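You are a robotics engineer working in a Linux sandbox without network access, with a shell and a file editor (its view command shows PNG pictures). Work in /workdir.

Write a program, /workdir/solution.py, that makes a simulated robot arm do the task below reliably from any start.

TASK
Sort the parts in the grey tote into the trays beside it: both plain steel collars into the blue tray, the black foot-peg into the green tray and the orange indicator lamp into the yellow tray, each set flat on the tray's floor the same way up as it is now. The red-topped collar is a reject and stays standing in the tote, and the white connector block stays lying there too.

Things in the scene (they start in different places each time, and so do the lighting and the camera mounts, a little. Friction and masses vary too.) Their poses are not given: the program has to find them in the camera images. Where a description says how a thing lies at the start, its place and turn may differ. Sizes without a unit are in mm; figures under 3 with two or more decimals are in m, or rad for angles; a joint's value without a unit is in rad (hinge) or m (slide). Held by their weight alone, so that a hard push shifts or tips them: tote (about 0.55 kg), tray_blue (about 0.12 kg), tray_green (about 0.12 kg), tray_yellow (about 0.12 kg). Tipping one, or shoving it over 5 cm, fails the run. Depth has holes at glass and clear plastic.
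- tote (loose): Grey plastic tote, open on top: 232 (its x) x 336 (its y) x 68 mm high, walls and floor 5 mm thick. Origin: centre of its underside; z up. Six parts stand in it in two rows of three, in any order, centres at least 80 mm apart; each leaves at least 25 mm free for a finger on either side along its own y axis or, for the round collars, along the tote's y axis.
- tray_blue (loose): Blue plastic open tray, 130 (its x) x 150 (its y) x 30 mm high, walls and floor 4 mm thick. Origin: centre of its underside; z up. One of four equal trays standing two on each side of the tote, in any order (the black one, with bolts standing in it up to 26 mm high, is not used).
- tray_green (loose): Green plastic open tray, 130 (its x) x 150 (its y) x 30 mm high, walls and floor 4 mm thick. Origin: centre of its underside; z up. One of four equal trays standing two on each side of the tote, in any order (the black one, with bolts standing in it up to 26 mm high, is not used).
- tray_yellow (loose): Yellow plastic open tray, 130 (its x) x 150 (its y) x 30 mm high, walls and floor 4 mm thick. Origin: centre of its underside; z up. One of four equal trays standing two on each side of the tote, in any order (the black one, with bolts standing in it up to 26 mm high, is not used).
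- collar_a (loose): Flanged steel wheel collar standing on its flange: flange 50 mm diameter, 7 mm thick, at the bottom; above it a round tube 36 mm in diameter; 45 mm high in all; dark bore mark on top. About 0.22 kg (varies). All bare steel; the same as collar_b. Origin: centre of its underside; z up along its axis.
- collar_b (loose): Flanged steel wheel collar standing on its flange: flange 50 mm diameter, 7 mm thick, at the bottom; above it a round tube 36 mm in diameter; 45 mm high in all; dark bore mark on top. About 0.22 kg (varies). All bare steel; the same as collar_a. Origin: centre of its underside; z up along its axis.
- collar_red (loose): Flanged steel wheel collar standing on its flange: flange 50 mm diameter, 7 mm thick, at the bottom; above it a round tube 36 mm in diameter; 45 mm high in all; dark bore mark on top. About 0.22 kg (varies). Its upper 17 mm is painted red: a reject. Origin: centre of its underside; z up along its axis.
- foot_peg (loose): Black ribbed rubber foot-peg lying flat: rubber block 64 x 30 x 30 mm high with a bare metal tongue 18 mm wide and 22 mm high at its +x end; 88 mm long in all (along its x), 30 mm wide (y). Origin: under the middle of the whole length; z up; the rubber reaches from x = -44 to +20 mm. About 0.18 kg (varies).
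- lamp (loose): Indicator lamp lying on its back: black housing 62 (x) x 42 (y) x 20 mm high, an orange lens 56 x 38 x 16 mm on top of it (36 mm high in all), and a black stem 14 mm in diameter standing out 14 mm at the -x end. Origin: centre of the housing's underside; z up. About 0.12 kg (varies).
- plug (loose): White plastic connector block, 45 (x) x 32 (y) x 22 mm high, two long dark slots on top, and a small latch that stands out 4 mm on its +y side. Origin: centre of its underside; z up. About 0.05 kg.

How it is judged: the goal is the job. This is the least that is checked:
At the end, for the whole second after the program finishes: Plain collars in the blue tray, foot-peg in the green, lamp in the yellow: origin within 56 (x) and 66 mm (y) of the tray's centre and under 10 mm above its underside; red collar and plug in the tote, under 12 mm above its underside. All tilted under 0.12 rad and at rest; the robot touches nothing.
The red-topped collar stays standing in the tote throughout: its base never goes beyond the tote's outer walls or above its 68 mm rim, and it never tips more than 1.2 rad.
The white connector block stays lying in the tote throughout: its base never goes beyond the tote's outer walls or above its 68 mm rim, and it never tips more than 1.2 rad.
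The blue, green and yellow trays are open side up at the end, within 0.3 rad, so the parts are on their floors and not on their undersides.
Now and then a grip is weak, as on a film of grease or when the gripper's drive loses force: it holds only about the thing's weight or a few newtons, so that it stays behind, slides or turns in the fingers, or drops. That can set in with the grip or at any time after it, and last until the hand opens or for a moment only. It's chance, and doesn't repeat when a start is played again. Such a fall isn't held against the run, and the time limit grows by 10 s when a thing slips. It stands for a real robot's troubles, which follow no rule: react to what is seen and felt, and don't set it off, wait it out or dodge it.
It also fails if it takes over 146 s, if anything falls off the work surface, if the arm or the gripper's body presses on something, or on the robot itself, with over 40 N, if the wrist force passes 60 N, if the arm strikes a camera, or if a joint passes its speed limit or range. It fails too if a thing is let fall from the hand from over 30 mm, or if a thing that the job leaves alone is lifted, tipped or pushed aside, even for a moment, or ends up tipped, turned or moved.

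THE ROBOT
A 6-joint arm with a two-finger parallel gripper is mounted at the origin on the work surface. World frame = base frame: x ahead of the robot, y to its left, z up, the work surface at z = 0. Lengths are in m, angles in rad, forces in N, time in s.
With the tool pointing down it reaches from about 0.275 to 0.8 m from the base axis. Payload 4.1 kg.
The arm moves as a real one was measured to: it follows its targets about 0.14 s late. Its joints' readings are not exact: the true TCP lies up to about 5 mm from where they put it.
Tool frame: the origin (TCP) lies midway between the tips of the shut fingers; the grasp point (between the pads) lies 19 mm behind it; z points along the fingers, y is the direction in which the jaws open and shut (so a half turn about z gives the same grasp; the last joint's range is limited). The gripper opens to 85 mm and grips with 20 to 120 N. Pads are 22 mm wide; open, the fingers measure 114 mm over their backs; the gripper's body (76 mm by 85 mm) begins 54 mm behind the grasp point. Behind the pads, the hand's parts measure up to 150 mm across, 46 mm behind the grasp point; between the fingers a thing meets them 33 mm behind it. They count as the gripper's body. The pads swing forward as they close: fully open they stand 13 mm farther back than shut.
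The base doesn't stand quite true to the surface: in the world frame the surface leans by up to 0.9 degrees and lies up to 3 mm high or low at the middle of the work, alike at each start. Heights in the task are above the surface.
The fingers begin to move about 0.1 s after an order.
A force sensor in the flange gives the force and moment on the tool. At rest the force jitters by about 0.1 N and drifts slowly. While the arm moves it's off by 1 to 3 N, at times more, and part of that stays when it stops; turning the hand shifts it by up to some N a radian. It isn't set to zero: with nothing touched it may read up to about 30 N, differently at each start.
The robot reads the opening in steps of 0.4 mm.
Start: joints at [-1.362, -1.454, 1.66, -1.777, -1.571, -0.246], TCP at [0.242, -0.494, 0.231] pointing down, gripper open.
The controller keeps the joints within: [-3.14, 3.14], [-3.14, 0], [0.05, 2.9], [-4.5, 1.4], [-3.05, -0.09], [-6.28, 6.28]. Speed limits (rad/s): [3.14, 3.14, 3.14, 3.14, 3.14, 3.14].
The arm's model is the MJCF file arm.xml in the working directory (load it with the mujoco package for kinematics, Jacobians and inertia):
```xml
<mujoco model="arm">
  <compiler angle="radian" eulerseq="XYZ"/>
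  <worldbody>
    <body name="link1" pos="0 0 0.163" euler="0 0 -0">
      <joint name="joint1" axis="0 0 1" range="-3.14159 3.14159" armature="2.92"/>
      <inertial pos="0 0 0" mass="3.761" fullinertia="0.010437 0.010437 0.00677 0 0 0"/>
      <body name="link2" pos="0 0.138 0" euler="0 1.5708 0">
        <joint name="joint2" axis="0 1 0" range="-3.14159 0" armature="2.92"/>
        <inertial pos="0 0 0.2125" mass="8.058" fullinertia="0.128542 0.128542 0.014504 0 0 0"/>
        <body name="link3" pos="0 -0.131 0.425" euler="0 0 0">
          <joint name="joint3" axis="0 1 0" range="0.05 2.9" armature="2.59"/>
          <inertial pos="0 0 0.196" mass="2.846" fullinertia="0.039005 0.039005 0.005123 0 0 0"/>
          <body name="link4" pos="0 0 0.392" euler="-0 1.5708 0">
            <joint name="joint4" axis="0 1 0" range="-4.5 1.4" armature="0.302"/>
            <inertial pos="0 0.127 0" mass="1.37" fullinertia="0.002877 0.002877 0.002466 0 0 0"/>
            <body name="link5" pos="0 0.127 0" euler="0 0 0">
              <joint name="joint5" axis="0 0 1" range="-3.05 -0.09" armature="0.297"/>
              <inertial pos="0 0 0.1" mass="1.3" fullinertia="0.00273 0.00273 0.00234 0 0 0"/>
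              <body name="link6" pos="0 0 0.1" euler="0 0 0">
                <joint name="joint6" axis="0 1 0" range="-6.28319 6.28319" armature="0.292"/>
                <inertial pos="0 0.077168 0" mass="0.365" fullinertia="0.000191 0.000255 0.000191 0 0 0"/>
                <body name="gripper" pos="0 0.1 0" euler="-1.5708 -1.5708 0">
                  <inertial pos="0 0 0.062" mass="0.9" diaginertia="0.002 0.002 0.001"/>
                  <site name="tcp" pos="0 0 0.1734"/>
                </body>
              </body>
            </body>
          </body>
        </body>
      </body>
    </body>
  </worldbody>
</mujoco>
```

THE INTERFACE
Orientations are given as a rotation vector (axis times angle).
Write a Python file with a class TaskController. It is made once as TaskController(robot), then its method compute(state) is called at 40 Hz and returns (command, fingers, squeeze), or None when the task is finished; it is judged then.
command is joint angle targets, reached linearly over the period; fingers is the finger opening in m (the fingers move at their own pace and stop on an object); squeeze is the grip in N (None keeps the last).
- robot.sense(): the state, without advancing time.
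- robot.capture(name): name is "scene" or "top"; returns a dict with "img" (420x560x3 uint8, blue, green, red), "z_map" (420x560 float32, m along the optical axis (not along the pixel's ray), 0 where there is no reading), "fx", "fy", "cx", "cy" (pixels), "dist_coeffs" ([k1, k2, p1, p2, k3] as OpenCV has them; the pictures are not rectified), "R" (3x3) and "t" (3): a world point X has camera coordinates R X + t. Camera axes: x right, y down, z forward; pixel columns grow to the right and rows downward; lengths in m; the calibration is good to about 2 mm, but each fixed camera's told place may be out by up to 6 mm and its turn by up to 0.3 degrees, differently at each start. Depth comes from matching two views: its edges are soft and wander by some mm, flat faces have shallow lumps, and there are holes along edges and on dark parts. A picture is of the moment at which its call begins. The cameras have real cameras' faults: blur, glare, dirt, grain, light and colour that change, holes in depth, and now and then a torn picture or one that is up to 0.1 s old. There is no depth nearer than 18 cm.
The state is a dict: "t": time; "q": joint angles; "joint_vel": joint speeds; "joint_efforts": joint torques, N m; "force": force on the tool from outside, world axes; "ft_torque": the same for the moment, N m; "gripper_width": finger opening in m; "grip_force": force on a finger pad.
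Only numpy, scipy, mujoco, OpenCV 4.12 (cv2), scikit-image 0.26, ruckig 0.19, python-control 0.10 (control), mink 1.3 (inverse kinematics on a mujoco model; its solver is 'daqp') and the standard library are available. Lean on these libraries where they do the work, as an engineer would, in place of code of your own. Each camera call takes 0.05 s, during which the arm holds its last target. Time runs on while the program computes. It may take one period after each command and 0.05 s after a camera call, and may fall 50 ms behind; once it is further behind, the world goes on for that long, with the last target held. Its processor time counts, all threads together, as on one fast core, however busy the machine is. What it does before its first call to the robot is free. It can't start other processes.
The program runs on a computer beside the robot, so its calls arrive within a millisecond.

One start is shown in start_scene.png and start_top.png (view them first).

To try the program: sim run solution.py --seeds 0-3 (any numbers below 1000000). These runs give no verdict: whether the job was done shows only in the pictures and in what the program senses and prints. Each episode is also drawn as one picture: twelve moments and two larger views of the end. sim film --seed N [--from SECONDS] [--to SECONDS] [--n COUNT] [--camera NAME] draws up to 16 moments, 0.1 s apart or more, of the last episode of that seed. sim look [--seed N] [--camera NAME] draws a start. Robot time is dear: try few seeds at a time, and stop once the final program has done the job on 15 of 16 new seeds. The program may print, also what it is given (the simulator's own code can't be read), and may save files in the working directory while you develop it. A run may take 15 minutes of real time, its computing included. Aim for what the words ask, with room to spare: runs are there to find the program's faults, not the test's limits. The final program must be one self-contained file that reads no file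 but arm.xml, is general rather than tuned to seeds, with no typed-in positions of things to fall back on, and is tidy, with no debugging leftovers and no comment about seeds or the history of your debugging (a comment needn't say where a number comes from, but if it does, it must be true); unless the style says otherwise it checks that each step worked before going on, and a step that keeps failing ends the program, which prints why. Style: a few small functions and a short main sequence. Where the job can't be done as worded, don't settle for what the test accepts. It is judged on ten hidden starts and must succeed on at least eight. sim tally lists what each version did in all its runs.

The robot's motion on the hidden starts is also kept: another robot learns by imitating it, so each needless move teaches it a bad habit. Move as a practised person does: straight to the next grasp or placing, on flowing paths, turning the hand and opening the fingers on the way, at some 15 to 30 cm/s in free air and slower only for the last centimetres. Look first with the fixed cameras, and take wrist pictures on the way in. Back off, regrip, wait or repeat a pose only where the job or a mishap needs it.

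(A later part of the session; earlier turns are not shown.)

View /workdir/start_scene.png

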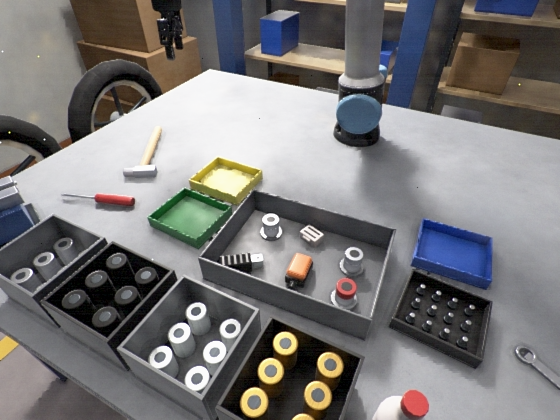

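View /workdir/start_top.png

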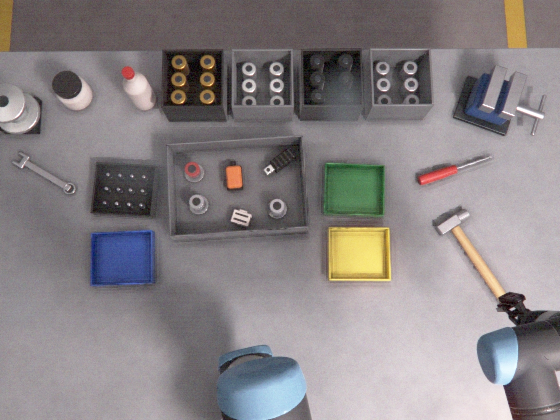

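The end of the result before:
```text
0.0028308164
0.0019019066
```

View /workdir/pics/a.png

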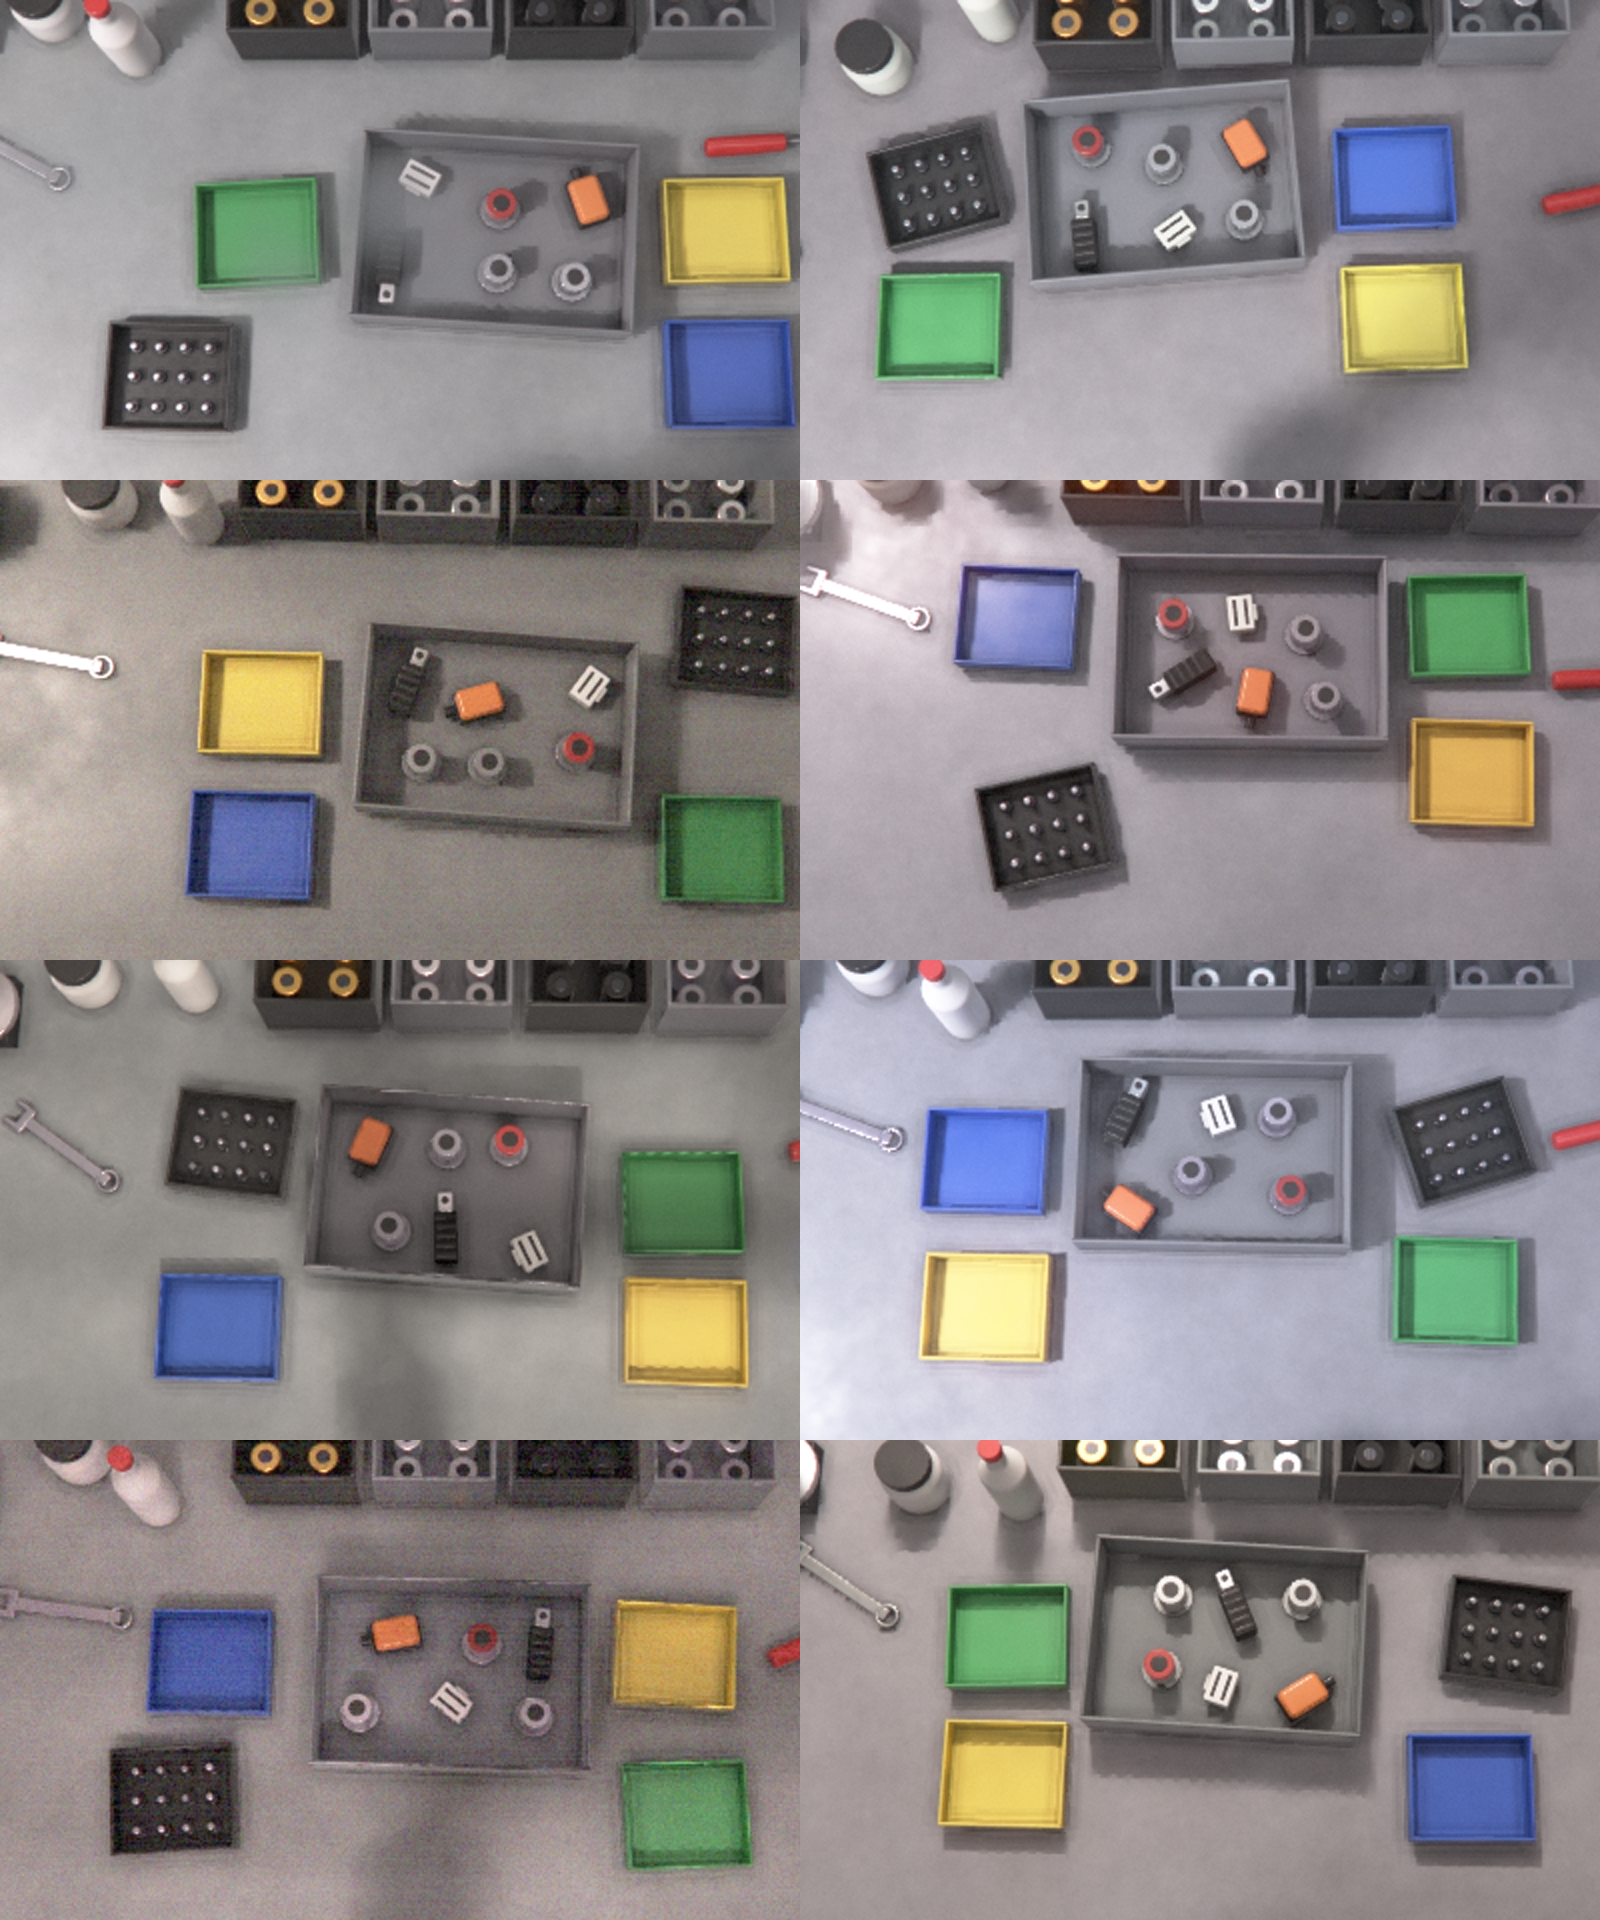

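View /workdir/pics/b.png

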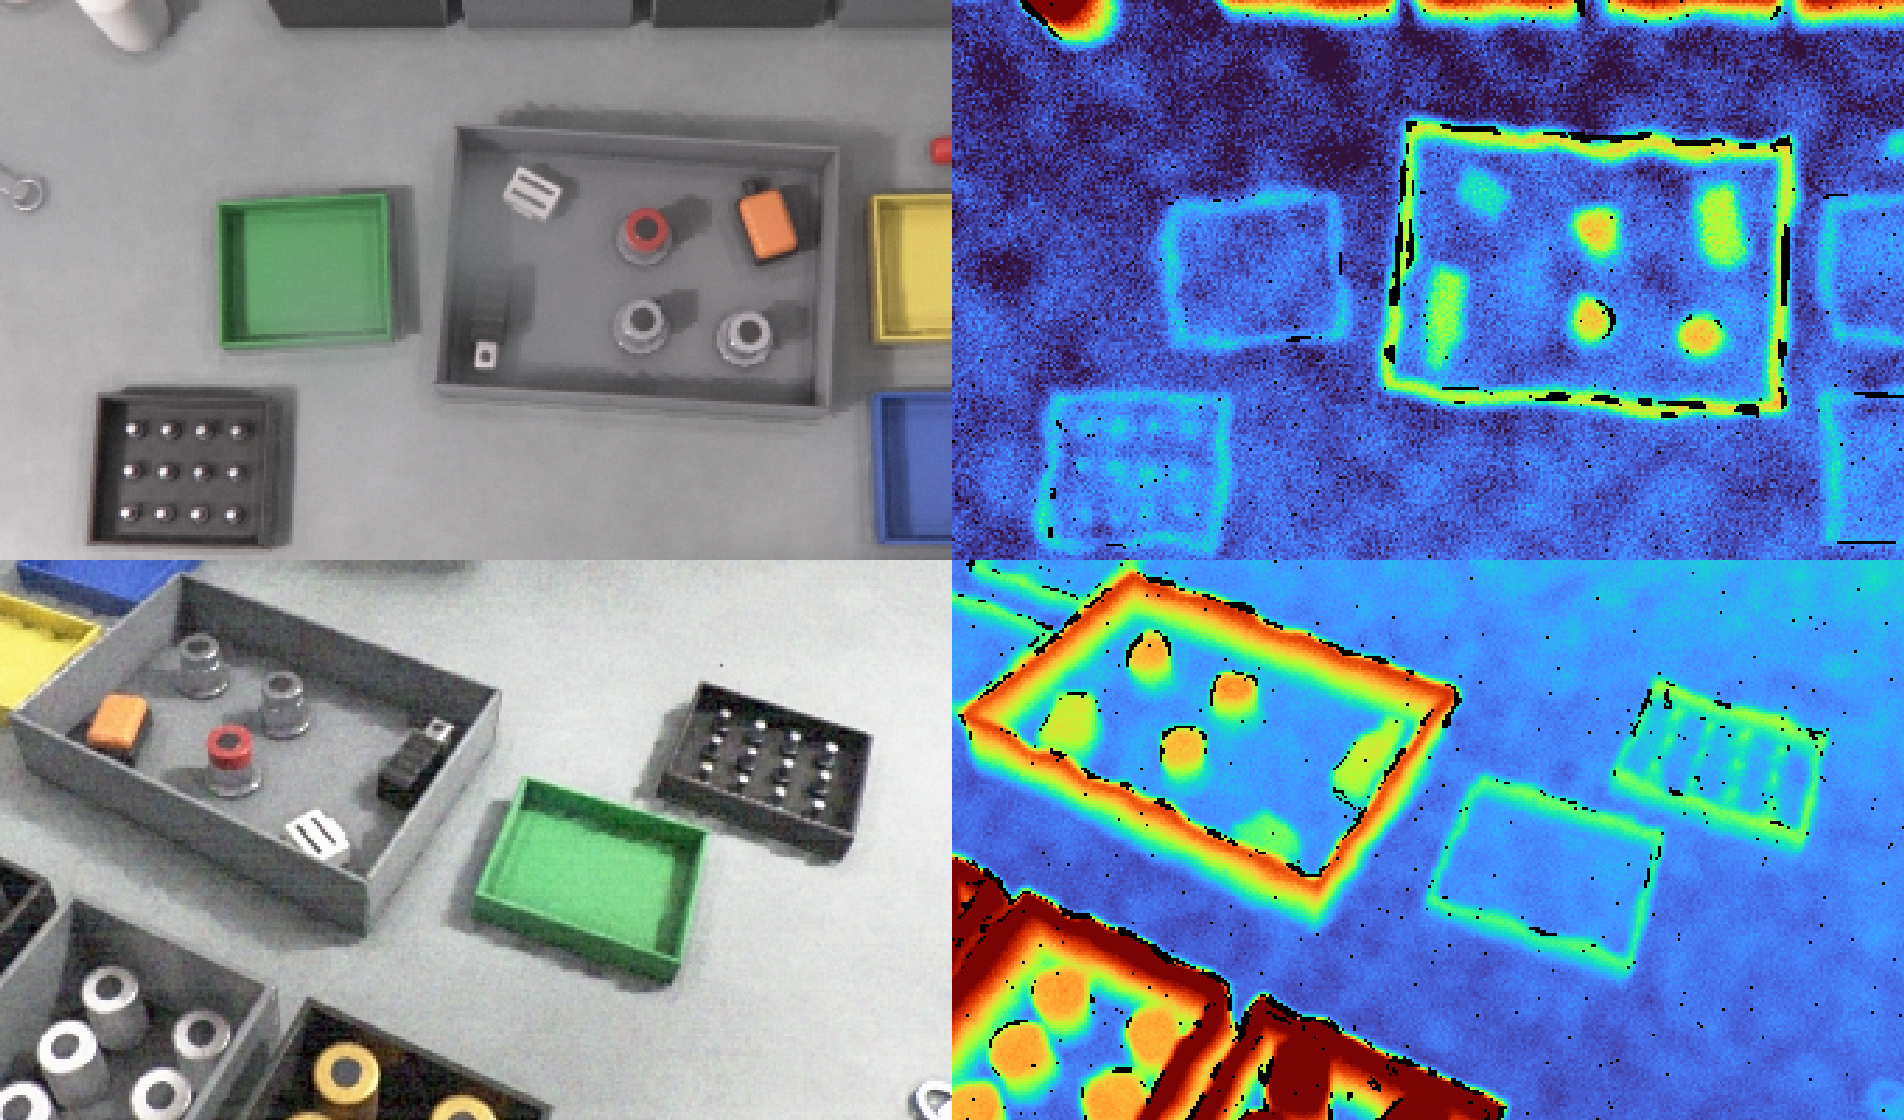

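```bash
cd /workdir; cat > v2.py <<'E'
import pickle,cv2,numpy as np,warnings
warnings.simplefilter('ignore')
np.set_printoptions(precision=2,suppress=True)
D=[pickle.load(open(f'data/s{i}.pkl','rb')) for i in range(8)]
def cloud(cs):
    c=cs[0];Z=np.array([k['z_map'] for k in cs]);Z[Z==0]=np.nan;Z=np.nanmedian(Z,0)
    v,u=np.mgrid[:420,:560]
    K=np.array([[c['fx'],0,c['cx']],[0,c['fy'],c['cy']],[0,0,1]])
    n=cv2.undistortPoints(np.stack([u,v],-1).reshape(-1,1,2).astype('f'),K,c['dist_coeffs']).reshape(420,560,2)
    P=np.dstack([n,np.ones((420,560))])*Z[...,None]
    return (P-c['t'])@c['R']
rows=[]
for k in('top','scene'):
  row=[]
  for d in D:
    P=cloud(d[k]);p=P.reshape(-1,3);p=p[(p[:,0]>.2)&(p[:,0]<.7)&(abs(p[:,1])<.5)&(abs(p[:,2])<.03)]
    A=np.c_[p[:,0]-.5,p[:,1],np.ones(len(p))];w=np.array([0,0,np.median(p[:,2])])
    for tol in(.012,.006,.004,.003,.003):
        m=abs(A@w-p[:,2])<tol;w=np.linalg.lstsq(A[m],p[m,2],rcond=None)[0]
    c=d[k][0];print(k,np.degrees(w[:2]),round(w[2]*1e3,1),-c['R'].T@c['t'])
    z=P[...,2]-(P[...,0]-.5)*w[0]-P[...,1]*w[1]-w[2]
    row.append(cv2.applyColorMap(np.clip((z+.01)/.02*255,0,255).astype('u1'),cv2.COLORMAP_TURBO))
  rows.append(np.hstack(row[:3]))
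rows.append(np.hstack([d['scene'][0]['img'] for d in D[:3]]))
rows.append(np.hstack([d['top'][0]['img'] for d in D[:3]]))
cv2.imwrite('pics/b.png',np.vstack(rows))
E
python3 v2.py
```

View /workdir/pics/b.png

```text
top [-0.5  -0.25] -0.8 [ 0.31 -0.02  1.32]
top [-0.44  0.12] 0.7 [ 0.29 -0.01  1.34]
top [-0.34 -0.26] 5.8 [0.3  0.01 1.35]
top [-0.4  -0.41] 7.8 [ 0.32 -0.01  1.35]
top [-0.47 -0.05] -10.4 [ 0.29 -0.02  1.34]
top [-0.36 -0.2 ] -9.0 [0.3  0.   1.33]
top [-0.55 -0.34] 7.0 [ 0.33 -0.02  1.33]
top [-0.06 -0.15] -1.6 [ 0.29 -0.02  1.32]
scene [-1.08 -0.05] 3.7 [1.02 0.24 0.6 ]
scene [-0.14  0.02] 1.6 [1.02 0.22 0.56]
scene [-0.85 -0.02] -2.6 [1.04 0.25 0.58]
scene [-0.38 -0.4 ] 1.7 [1.04 0.23 0.58]
scene [-1.06 -0.31] 6.1 [1.03 0.25 0.58]
scene [-0.79 -0.45] 7.4 [1.03 0.23 0.58]
scene [-0.72 -0.14] 1.2 [1.02 0.23 0.59]
scene [-0.93 -0.18] 3.2 [1.01 0.22 0.56]
```

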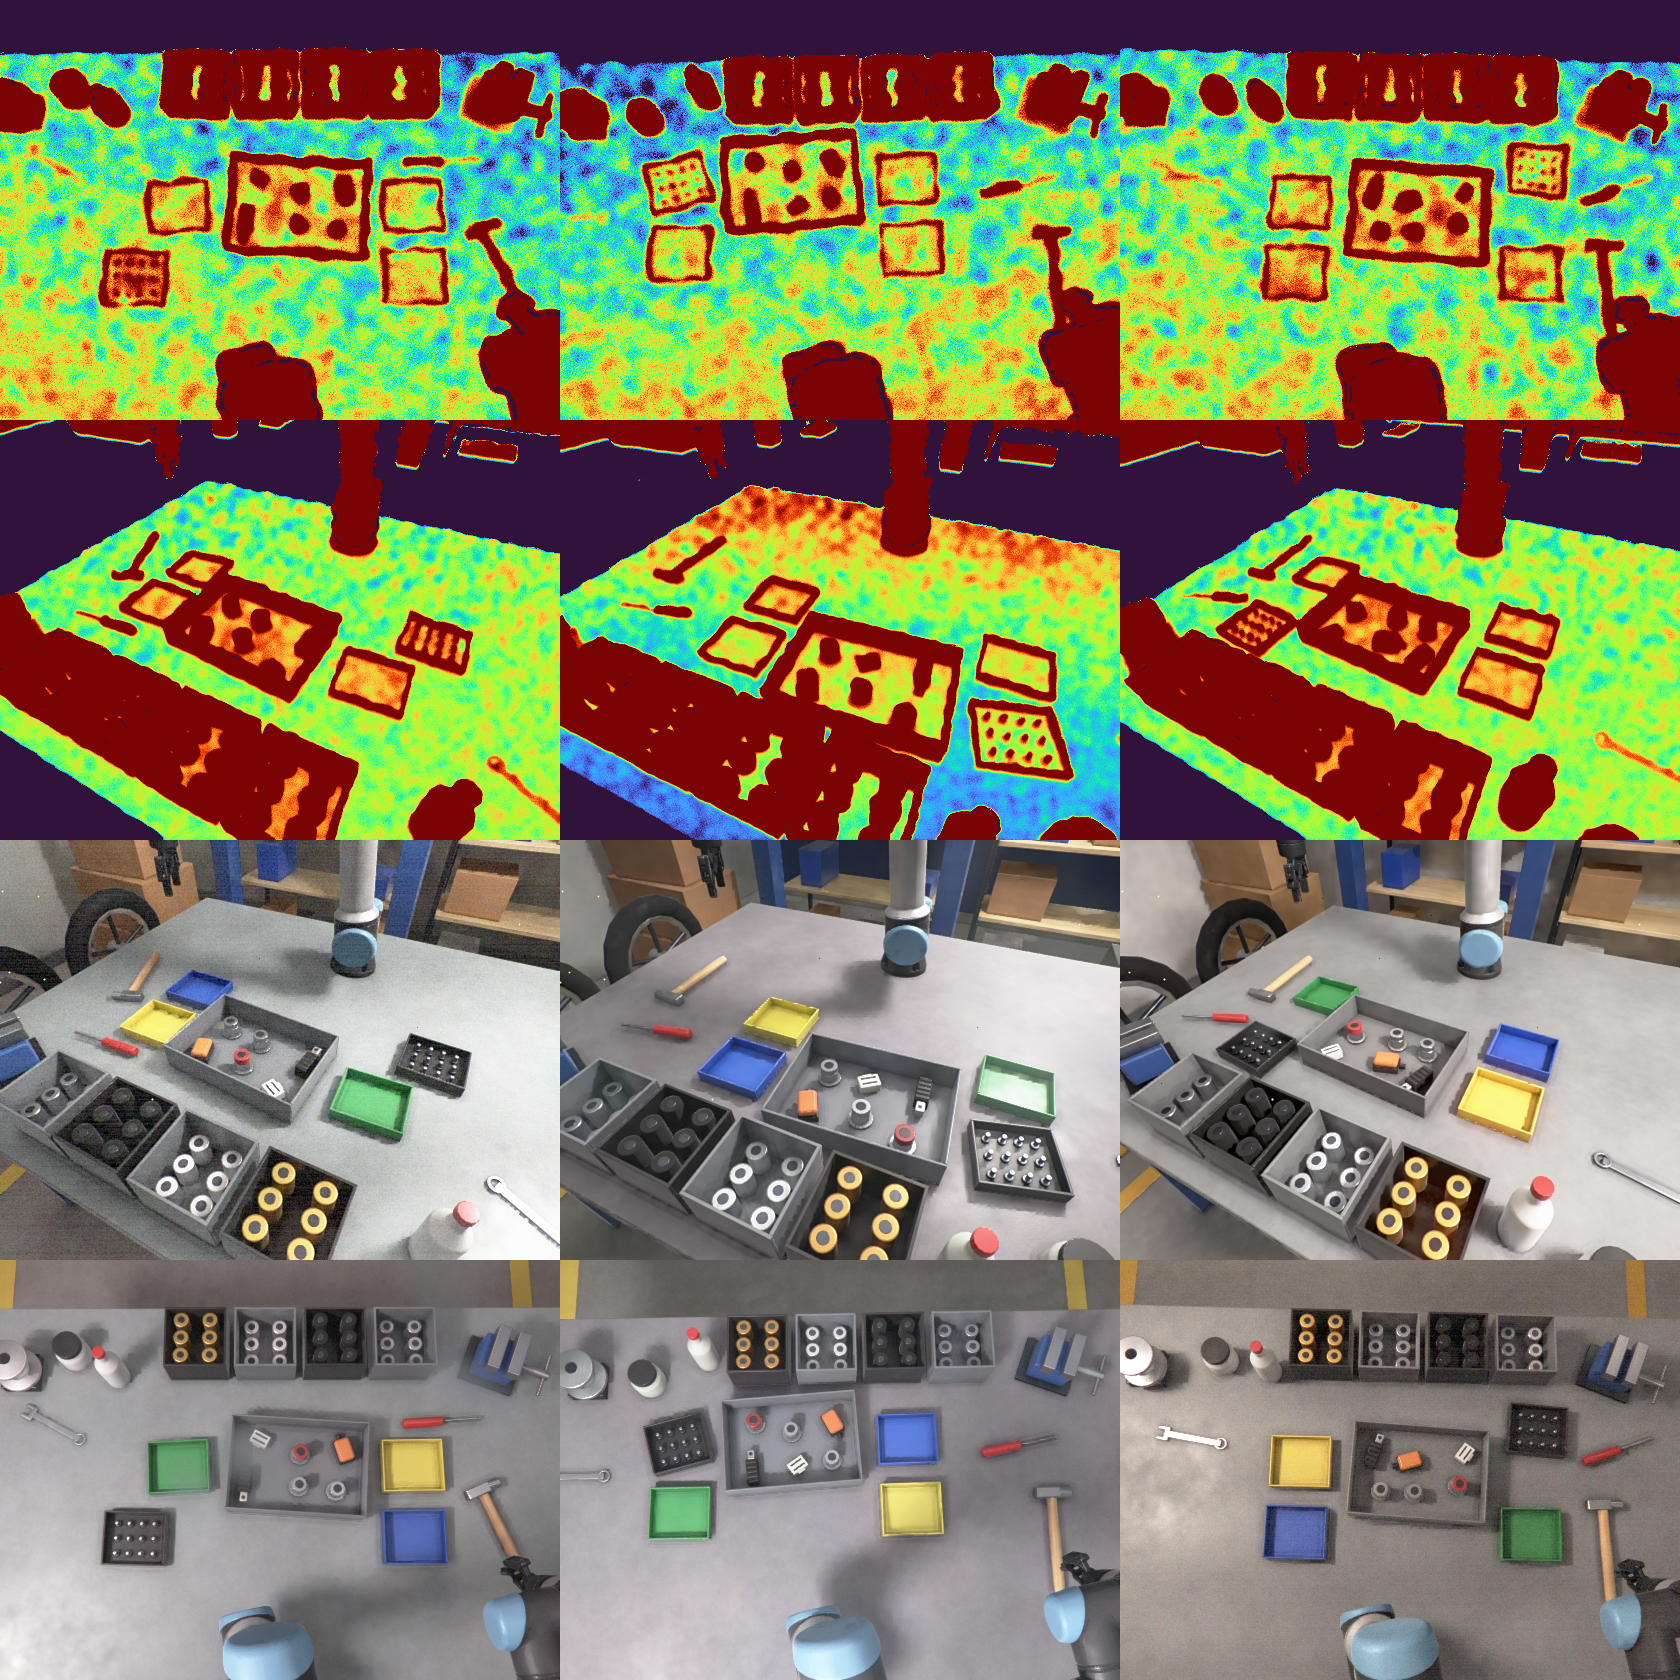

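```bash
cd /workdir; cat > v3.py <<'E'
import pickle,cv2,numpy as np
D=[pickle.load(open(f'data/s{i}.pkl','rb')) for i in range(8)]
m=lambda cs:np.median([c['img'] for c in cs[:3]],0).astype('u1')
r=lambda a:cv2.resize(a,None,fx=6,fy=6,interpolation=cv2.INTER_CUBIC)
cv2.imwrite('pics/a.png',np.vstack([np.hstack([r(m(D[7]['top'])[130:245,185:345]),r(m(D[0]['top'])[148:263,218:378])]),np.hstack([r(m(D[7]['scene'])[180:295,200:360]),r(m(D[4]['top'])[145:260,195:355])])]))
E
python3 v3.py
```

View /workdir/pics/a.png

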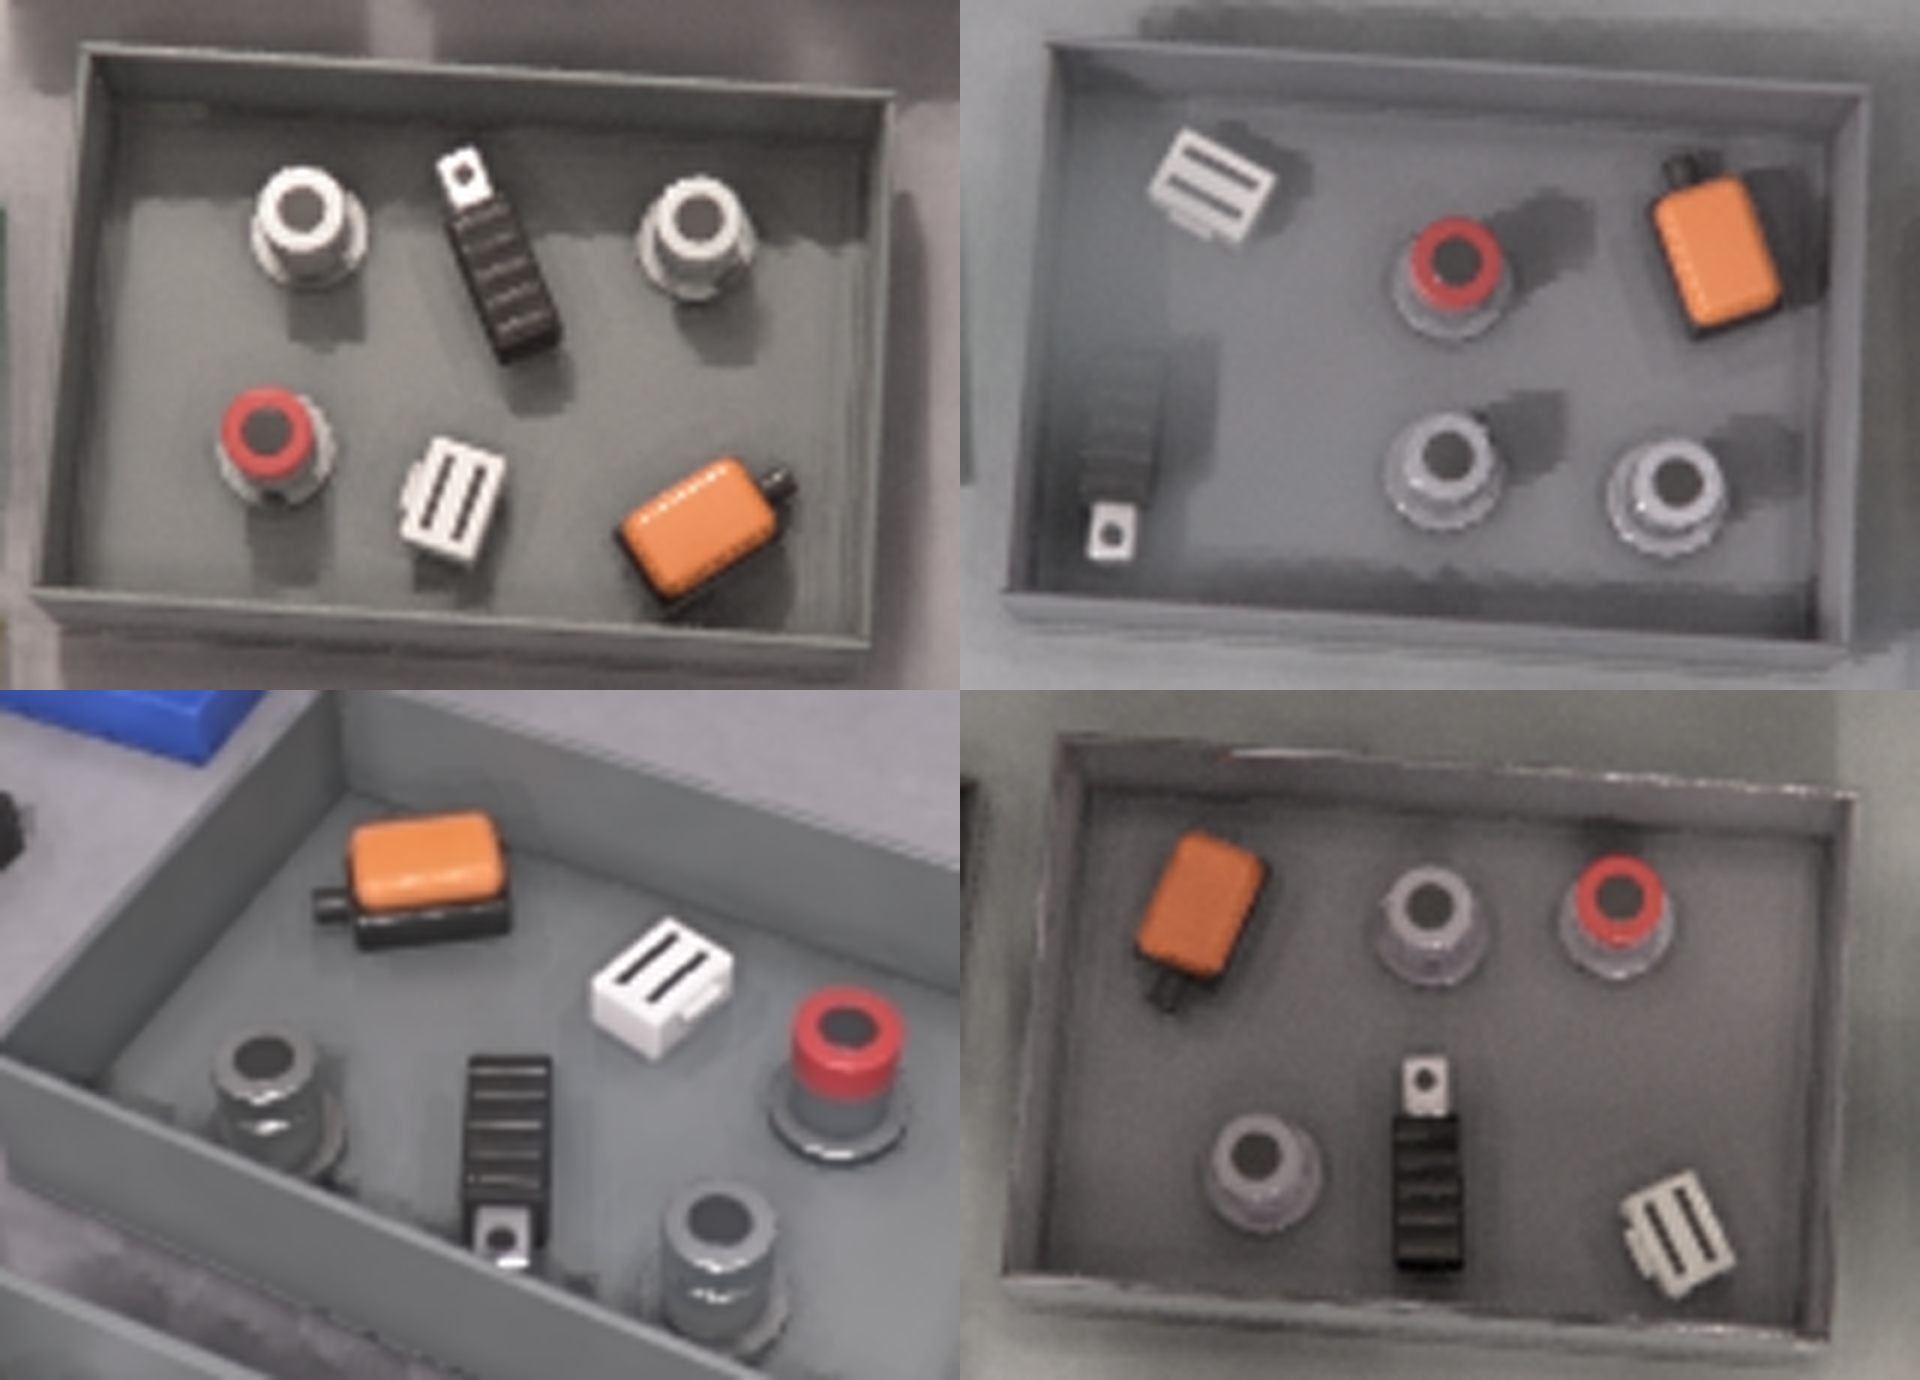

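```bash
cd /workdir; cat > p1.py <<'E'
"""Sort two collars, a foot-peg and a lamp from a tote into their trays.

Known shapes are fitted to the fixed cameras' pictures, each grasp is chosen for the room
it leaves round the hand, and parts are set down by touch. A pose is (x, y, yaw); lengths
are in metres.
"""
from collections import namedtuple
from itertools import product

import cv2
import mujoco
import numpy as np
from scipy import ndimage
from scipy.spatial.transform import Rotation

# ---------------------------------------------------------------- the things

# An upright box or (width None) cylinder on a part's x axis, and how bright it looks.
Solid = namedtuple("Solid", "x length width height shade", defaults=[0])
Part = namedtuple("Part", "kind pose")

COLLAR = [Solid(0, .050, None, .007), Solid(0, .036, None, .045)]
BORE = [Solid(0, .032, None, .045, 1), Solid(0, .020, None, .045, 0)]
SHAPES = {
    "collar": COLLAR,
    "reject": COLLAR,
    "peg": [Solid(.032, .024, .018, .022), Solid(-.012, .064, .030, .030)],
    "lamp": [Solid(-.038, .014, .014, .017), Solid(0, .062, .042, .020),
             Solid(0, .056, .038, .036)],
    "plug": [Solid(0, .045, .036, .022)],
}
MARKS = {
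    "collar": ("bright", BORE),
    "reject": ("bright", BORE),
    "peg": ("bright", [Solid(0, .098, .040, .020, .4), Solid(-.012, .064, .030, .020, 0),
                       Solid(.032, .024, .018, .022, 1), Solid(.033, .009, None, .022, .2)]),
    "lamp": ("red", [Solid(0, .068, .050, .029, 0), Solid(0, .057, .039, .029, 1)]),
    "plug": ("bright", [Solid(0, .055, .044, .015, 0), Solid(0, .046, .034, .015, 1)]),
}
TOTE, TRAY = (.232, .336, .068), (.130, .150, .030)
WALL, FLOOR = .005, .005
TRAY_HUES = {"blue": 225, "green": 130, "yellow": 48}
GOALS = {"collar": "blue", "peg": "green", "lamp": "yellow"}


def grid(*axes):
    """All combinations of the values on the axes, one to a row."""
    return np.stack(np.meshgrid(*axes, indexing="ij"), -1).reshape(-1, len(axes))


def span(half, step):
    return np.linspace(-half, half, 2 * round(half / step) + 1)


def to_world(poses, points):
    """Points (n, 3) of a thing's own frame, for one pose or many."""
    x, y, yaw = np.float32(poses).T[..., None]
    px, py, pz = np.float32(points).T
    c, s = np.cos(yaw), np.sin(yaw)
    return np.stack(np.broadcast_arrays(x + c * px - s * py, y + s * px + c * py, pz), -1)


def within(pose, size, xy, margin=0.):
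    """Whether xy lies at least the margin inside a rectangle."""
    c, s = np.cos(pose[2]), np.sin(pose[2])
    local = (xy[..., :2] - pose[:2]) @ [[c, -s], [s, c]]
    return (abs(local) < np.array(size[:2]) / 2 - margin).all(-1)


def surface(solids, step, border=0.):
    """Points (x, y, height, shade) on top of the solids and on a border of floor round them."""
    xy = grid(span(.06, step), span(.06, step)) + step / 2
    values, keep = np.zeros((len(xy), 2)), np.zeros(len(xy), bool)
    for s in solids:
        dx, dy = abs(xy - [s.x, 0]).T
        outside = (np.maximum(dx - s.length / 2, dy - s.width / 2) if s.width
                   else np.hypot(dx, dy) - s.length / 2)
        values[outside < 1e-6] = s.height, s.shade
        keep |= outside < border + 1e-6
    return np.c_[xy, values][keep]


def rim(size, inset, step):
    """Points round the top of a bin, inset from its outer faces."""
    a, b = size[0] / 2 - inset, size[1] / 2 - inset
    return np.r_[grid(span(a, step), [-b, b], size[2:]), grid([-a, a], span(b, step), size[2:])]


# ---------------------------------------------------------------- seeing

class Failure(Exception):
    """The job cannot go on."""


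class View:
    """The median of three pictures, as layers that can be read at world points."""

    def __init__(self, robot, name):
        shots = [robot.capture(name) for _ in range(3)]
        cam = shots[0]
        K = np.array([[cam["fx"], 0, cam["cx"]], [0, cam["fy"], cam["cy"]], [0, 0, 1]])
        rows, cols = cam["z_map"].shape
        maps = cv2.initUndistortRectifyMap(K, cam["dist_coeffs"], None, K, (cols, rows), cv2.CV_32F)

        def median(key, interpolation):
            a, b, c = (shot[key] for shot in shots)
            return cv2.remap(np.clip(a, np.minimum(b, c), np.maximum(b, c)), *maps, interpolation)

        colour = np.float32(median("img", cv2.INTER_LINEAR)) / 255
        depth = median("z_map", cv2.INTER_NEAREST)
        depth = depth[tuple(ndimage.distance_transform_edt(depth == 0, None, False, True))]
        eye = -cam["R"].T @ cam["t"]
        v, u = np.mgrid[:rows, :cols]
        cloud = eye + np.dstack([u * depth, v * depth, depth]) @ (np.linalg.inv(K).T @ cam["R"])
        hue, saturation, value = cv2.split(cv2.cvtColor(colour, cv2.COLOR_BGR2HSV))
        red = (colour[..., 2] - colour[..., :2].mean(-1)) / (value + .05)
        self.projection = np.float32(K @ np.c_[cam["R"], cam["t"]])
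        self.layers = {"height": np.float32(above_table(cloud)), "bright": value, "hue": hue,
                       "saturation": saturation, "red": red - np.median(red[::4, ::4])}

    def read(self, layer, points):
        u, v, w = np.moveaxis(np.float32(points) @ self.projection[:, :3].T
                              + self.projection[:, 3], -1, 0)
        return cv2.remap(self.layers[layer], u / w, v / w, cv2.INTER_LINEAR).reshape(u.shape)


def above_table(cloud):
    """Heights over the work surface, fitted as slightly curved to take up the depth's warp."""
    x, y, z = np.moveaxis(cloud, -1, 0)
    terms = np.stack([np.ones_like(x), x, y, x * x, x * y, y * y], -1)
    near = (x > .2) & (x < .75) & (abs(y) < .55) & (abs(z) < .03)
    A, b = terms[near][::7], z[near][::7]
    error = b - np.median(b)
    for tolerance in (.012, .007, .005, .004):
        flat = abs(error) < tolerance
        weights = np.linalg.lstsq(A[flat], b[flat], rcond=None)[0]
        error = b - A @ weights
    return z - terms @ weights


def best(score, poses):
    scores = score(poses)
    return poses[scores.argmax()], scores.max()


def around(pose, reach, turn, steps=4):
    shifts = span(reach, reach / steps)
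    return pose + grid(shifts, shifts, span(turn, turn / steps) if turn else [0])


def fit_bin(view, size, guesses):
    """The pose at which a bin's rim stands out most from what lies either side of it."""
    rings = [rim(size, WALL / 2 + shift, .02) for shift in (0, -.012, .012)]

    def ridge(poses):
        on, out, inner = (view.read("height", to_world(poses, r)).clip(0, size[2]) for r in rings)
        return (on - (out + inner) / 2).mean(-1) / size[2]

    pose, score = best(ridge, guesses)
    for reach, turn in ((.012, .08), (.003, .02)):
        pose, score = best(ridge, around(pose, reach, turn))
    if DEBUG: print("bin", pose.round(4), round(score, 2))
    if score < .2:
        raise Failure("the tote or a tray was not found")
    return pose


def find_bins(view):
    """{name: (pose, size)} for the three coloured trays and the tote between them."""
    xs, ys = np.arange(.15, .8, .005), span(.6, .005)
    cells = grid(xs, ys, [TRAY[2] / 2]).reshape(len(xs), len(ys), 3)
    hue, saturation = view.read("hue", cells), view.read("saturation", cells)
    bins = {}
    for name, wanted in TRAY_HUES.items():
        amount = ndimage.uniform_filter(saturation * (abs(hue - wanted) < 30), (26, 30))
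        centre = cells.reshape(-1, 3)[amount.argmax()] * [1, 1, 0]
        bins[name] = fit_bin(view, TRAY, around(centre, .015, .5, 5)), TRAY
    trays = np.array([pose for pose, _ in bins.values()])
    middle = (trays.min(0) + trays.max(0)) * [.5, .5, 0]
    guesses = middle + grid(span(.16, .008), span(.1, .008), span(.3, .05))
    bins["tote"] = fit_bin(view, TOTE, guesses), TOTE
    return bins


def shape_score(view, kind, poses):
    """1 where the heights and the redness are those of the part, less as they differ."""
    model = surface(SHAPES[kind], .006, border=.007)
    height = model[:, 2]
    points = to_world(poses, np.c_[model[:, :2], np.full(len(model), FLOOR + .7 * height.max())])
    misfit = ((view.read("height", points) - FLOOR - height) ** 2).mean(-1) / (height ** 2).mean()
    red = (view.read("red", points[:, height == height.max()]).mean(-1) / .25).clip(0, 1)
    return 1 - 2 * misfit - .5 * abs(red - (kind in ("lamp", "reject")))


def mark_score(view, kind, poses, step=.0015):
    """The correlation of the picture with the part's markings."""
    layer, solids = MARKS[kind]
    model = surface(solids, step)
    seen = view.read(layer, to_world(poses, model[:, :3] + [0, 0, FLOOR]))
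    shade = (model[:, 3] - model[:, 3].mean()) / model[:, 3].std()
    return seen @ shade / len(shade) / (seen.std(-1) + .01)


def fit_part(view, kind, spots):
    """The part, upright, where it fits best near one of the spots, and its score out of 1."""
    turn = 1 if SHAPES[kind][-1].width else 0
    yaws = np.arange(0, (2 if kind in ("peg", "lamp") else 1) * np.pi, np.pi / 10) if turn else [0]
    poses = (spots[:, None] * [1, 1, 0] + grid([0], [0], yaws)).reshape(-1, 3)
    poses = poses[np.argsort(-shape_score(view, kind, poses))[:150]]

    def score(poses):
        return (shape_score(view, kind, poses) + mark_score(view, kind, poses)) / 2

    pose, quality = best(score, poses)
    for reach, angle in ((.005, .16), (.002, .06), (.001, .02)):
        pose, quality = best(score, around(pose, reach, angle * turn, 2))
    if DEBUG: print(kind, pose.round(4), shape_score(view, kind, pose[None]).round(2), mark_score(view, kind, pose[None]).round(2))
    return Part(kind, pose), quality


def find_parts(view, tote):
    """The six parts in the tote, the most distinctive first."""
    spots = to_world(tote, grid(span(TOTE[0] / 2 - .022, .005), span(TOTE[1] / 2 - .022, .005), [.03]))
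    spots = spots[view.read("height", spots) > .02]
    parts = []
    for kind in ("lamp", "reject", "collar", "collar", "peg", "plug"):
        part, quality = fit_part(view, kind, spots)
        if quality < .4:
            raise Failure(f"no {kind} was found in the tote")
        parts.append(part)
        spots = spots[np.linalg.norm(spots[:, :2] - part.pose[:2], axis=1) > .055]
    return parts


def disagreement(view, parts):
    """How far from their given poses another camera sees the collars' bores and the lens."""
    def score(shifts):
        return sum(mark_score(view, kind, pose + shifts) for kind, pose in parts
                   if kind in ("collar", "reject", "lamp"))

    shift, _ = best(score, around(np.zeros(3), .024, 0, 8))
    if DEBUG: print("scene score", _)
    return best(score, around(shift, .003, 0))[0]
E
cat > t1.py <<'E'
import pickle,time,sys,glob,p1
from p1 import *
p1.DEBUG=1
np.set_printoptions(suppress=True,precision=4)
class R:
    def __init__(s,d): s.d=d;s.i=0
    def capture(s,n): s.i+=1;return s.d[n][s.i%len(s.d[n])]
ims=[]
for i in range(8):
    r=R(pickle.load(open(f'data/s{i}.pkl','rb')));t=time.process_time();T=[]
    v=View(r,'top');s=View(r,'scene');T.append(time.process_time()-t);b=find_bins(v);T.append(time.process_time()-t);P=find_parts(v,b['tote'][0]);T.append(time.process_time()-t);print('SHIFT',i,disagreement(s,P)*1e3,np.round(T,2))
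    print([ (disagreement(s,[p])[:2]*1e3).round(1) for p in P[:4] if not setattr(p1,'DEBUG',0)]);p1.DEBUG=1
    im=cv2.resize(r.d['top'][0]['img'],None,fx=3,fy=3,interpolation=cv2.INTER_CUBIC)
    def dr(p,c):
        q=p@v.projection[:,:3].T+v.projection[:,3];q=np.round((q[:,:2]/q[:,2:]+.5)*3-.5).astype(int);im[q[:,1],q[:,0]]=c;return q.mean(0).astype(int)
    for pose,size in b.values(): c=dr(to_world(pose,rim(size,.0025,.003)),(0,0,255))
    for k,p in P:
        m=surface(SHAPES[k],.003)[:,:3];dr(to_world(p,m[m[:,2]>.01]+[0,0,.005]),(0,255,0))
    ims.append(im[c[1]-180:c[1]+300,c[0]-470:c[0]+470])
cv2.imwrite('pics/a.png',np.vstack([np.hstack(ims[i:i+2]) for i in range(0,8,2)]))
E
OPENBLAS_NUM_THREADS=1 python3 t1.py
```

View /workdir/pics/a.png

```text
Traceback (most recent call last):
  File "/workdir/t1.py", line 11, in <module>
    v=View(r,'top');s=View(r,'scene');T.append(time.process_time()-t);b=find_bins(v);T.append(time.process_time()-t);P=find_parts(v,b['tote'][0]);T.append(time.process_time()-t);print('SHIFT',i,disagreement(s,P)*1e3,np.round(T,2))
                                                                        ~~~~~~~~~^^^
  File "/workdir/p1.py", line 177, in find_bins
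    bins[name] = fit_bin(view, TRAY, around(centre, .015, .5, 5)), TRAY
                 ~~~~~~~^^^^^^^^^^^^^^^^^^^^^^^^^^^^^^^^^^^^^^^^^
  File "/workdir/p1.py", line 159, in fit_bin
    pose, score = best(ridge, guesses)
                  ~~~~^^^^^^^^^^^^^^^^
  File "/workdir/p1.py", line 142, in best
    scores = score(poses)
  File "/workdir/p1.py", line 157, in ridge
    return (on - (out + inner) / 2).mean(-1) / size[2]
                  ~~~~^~~~~~~
ValueError: operands could not be broadcast together with shapes (1331,36) (1331,28)
```

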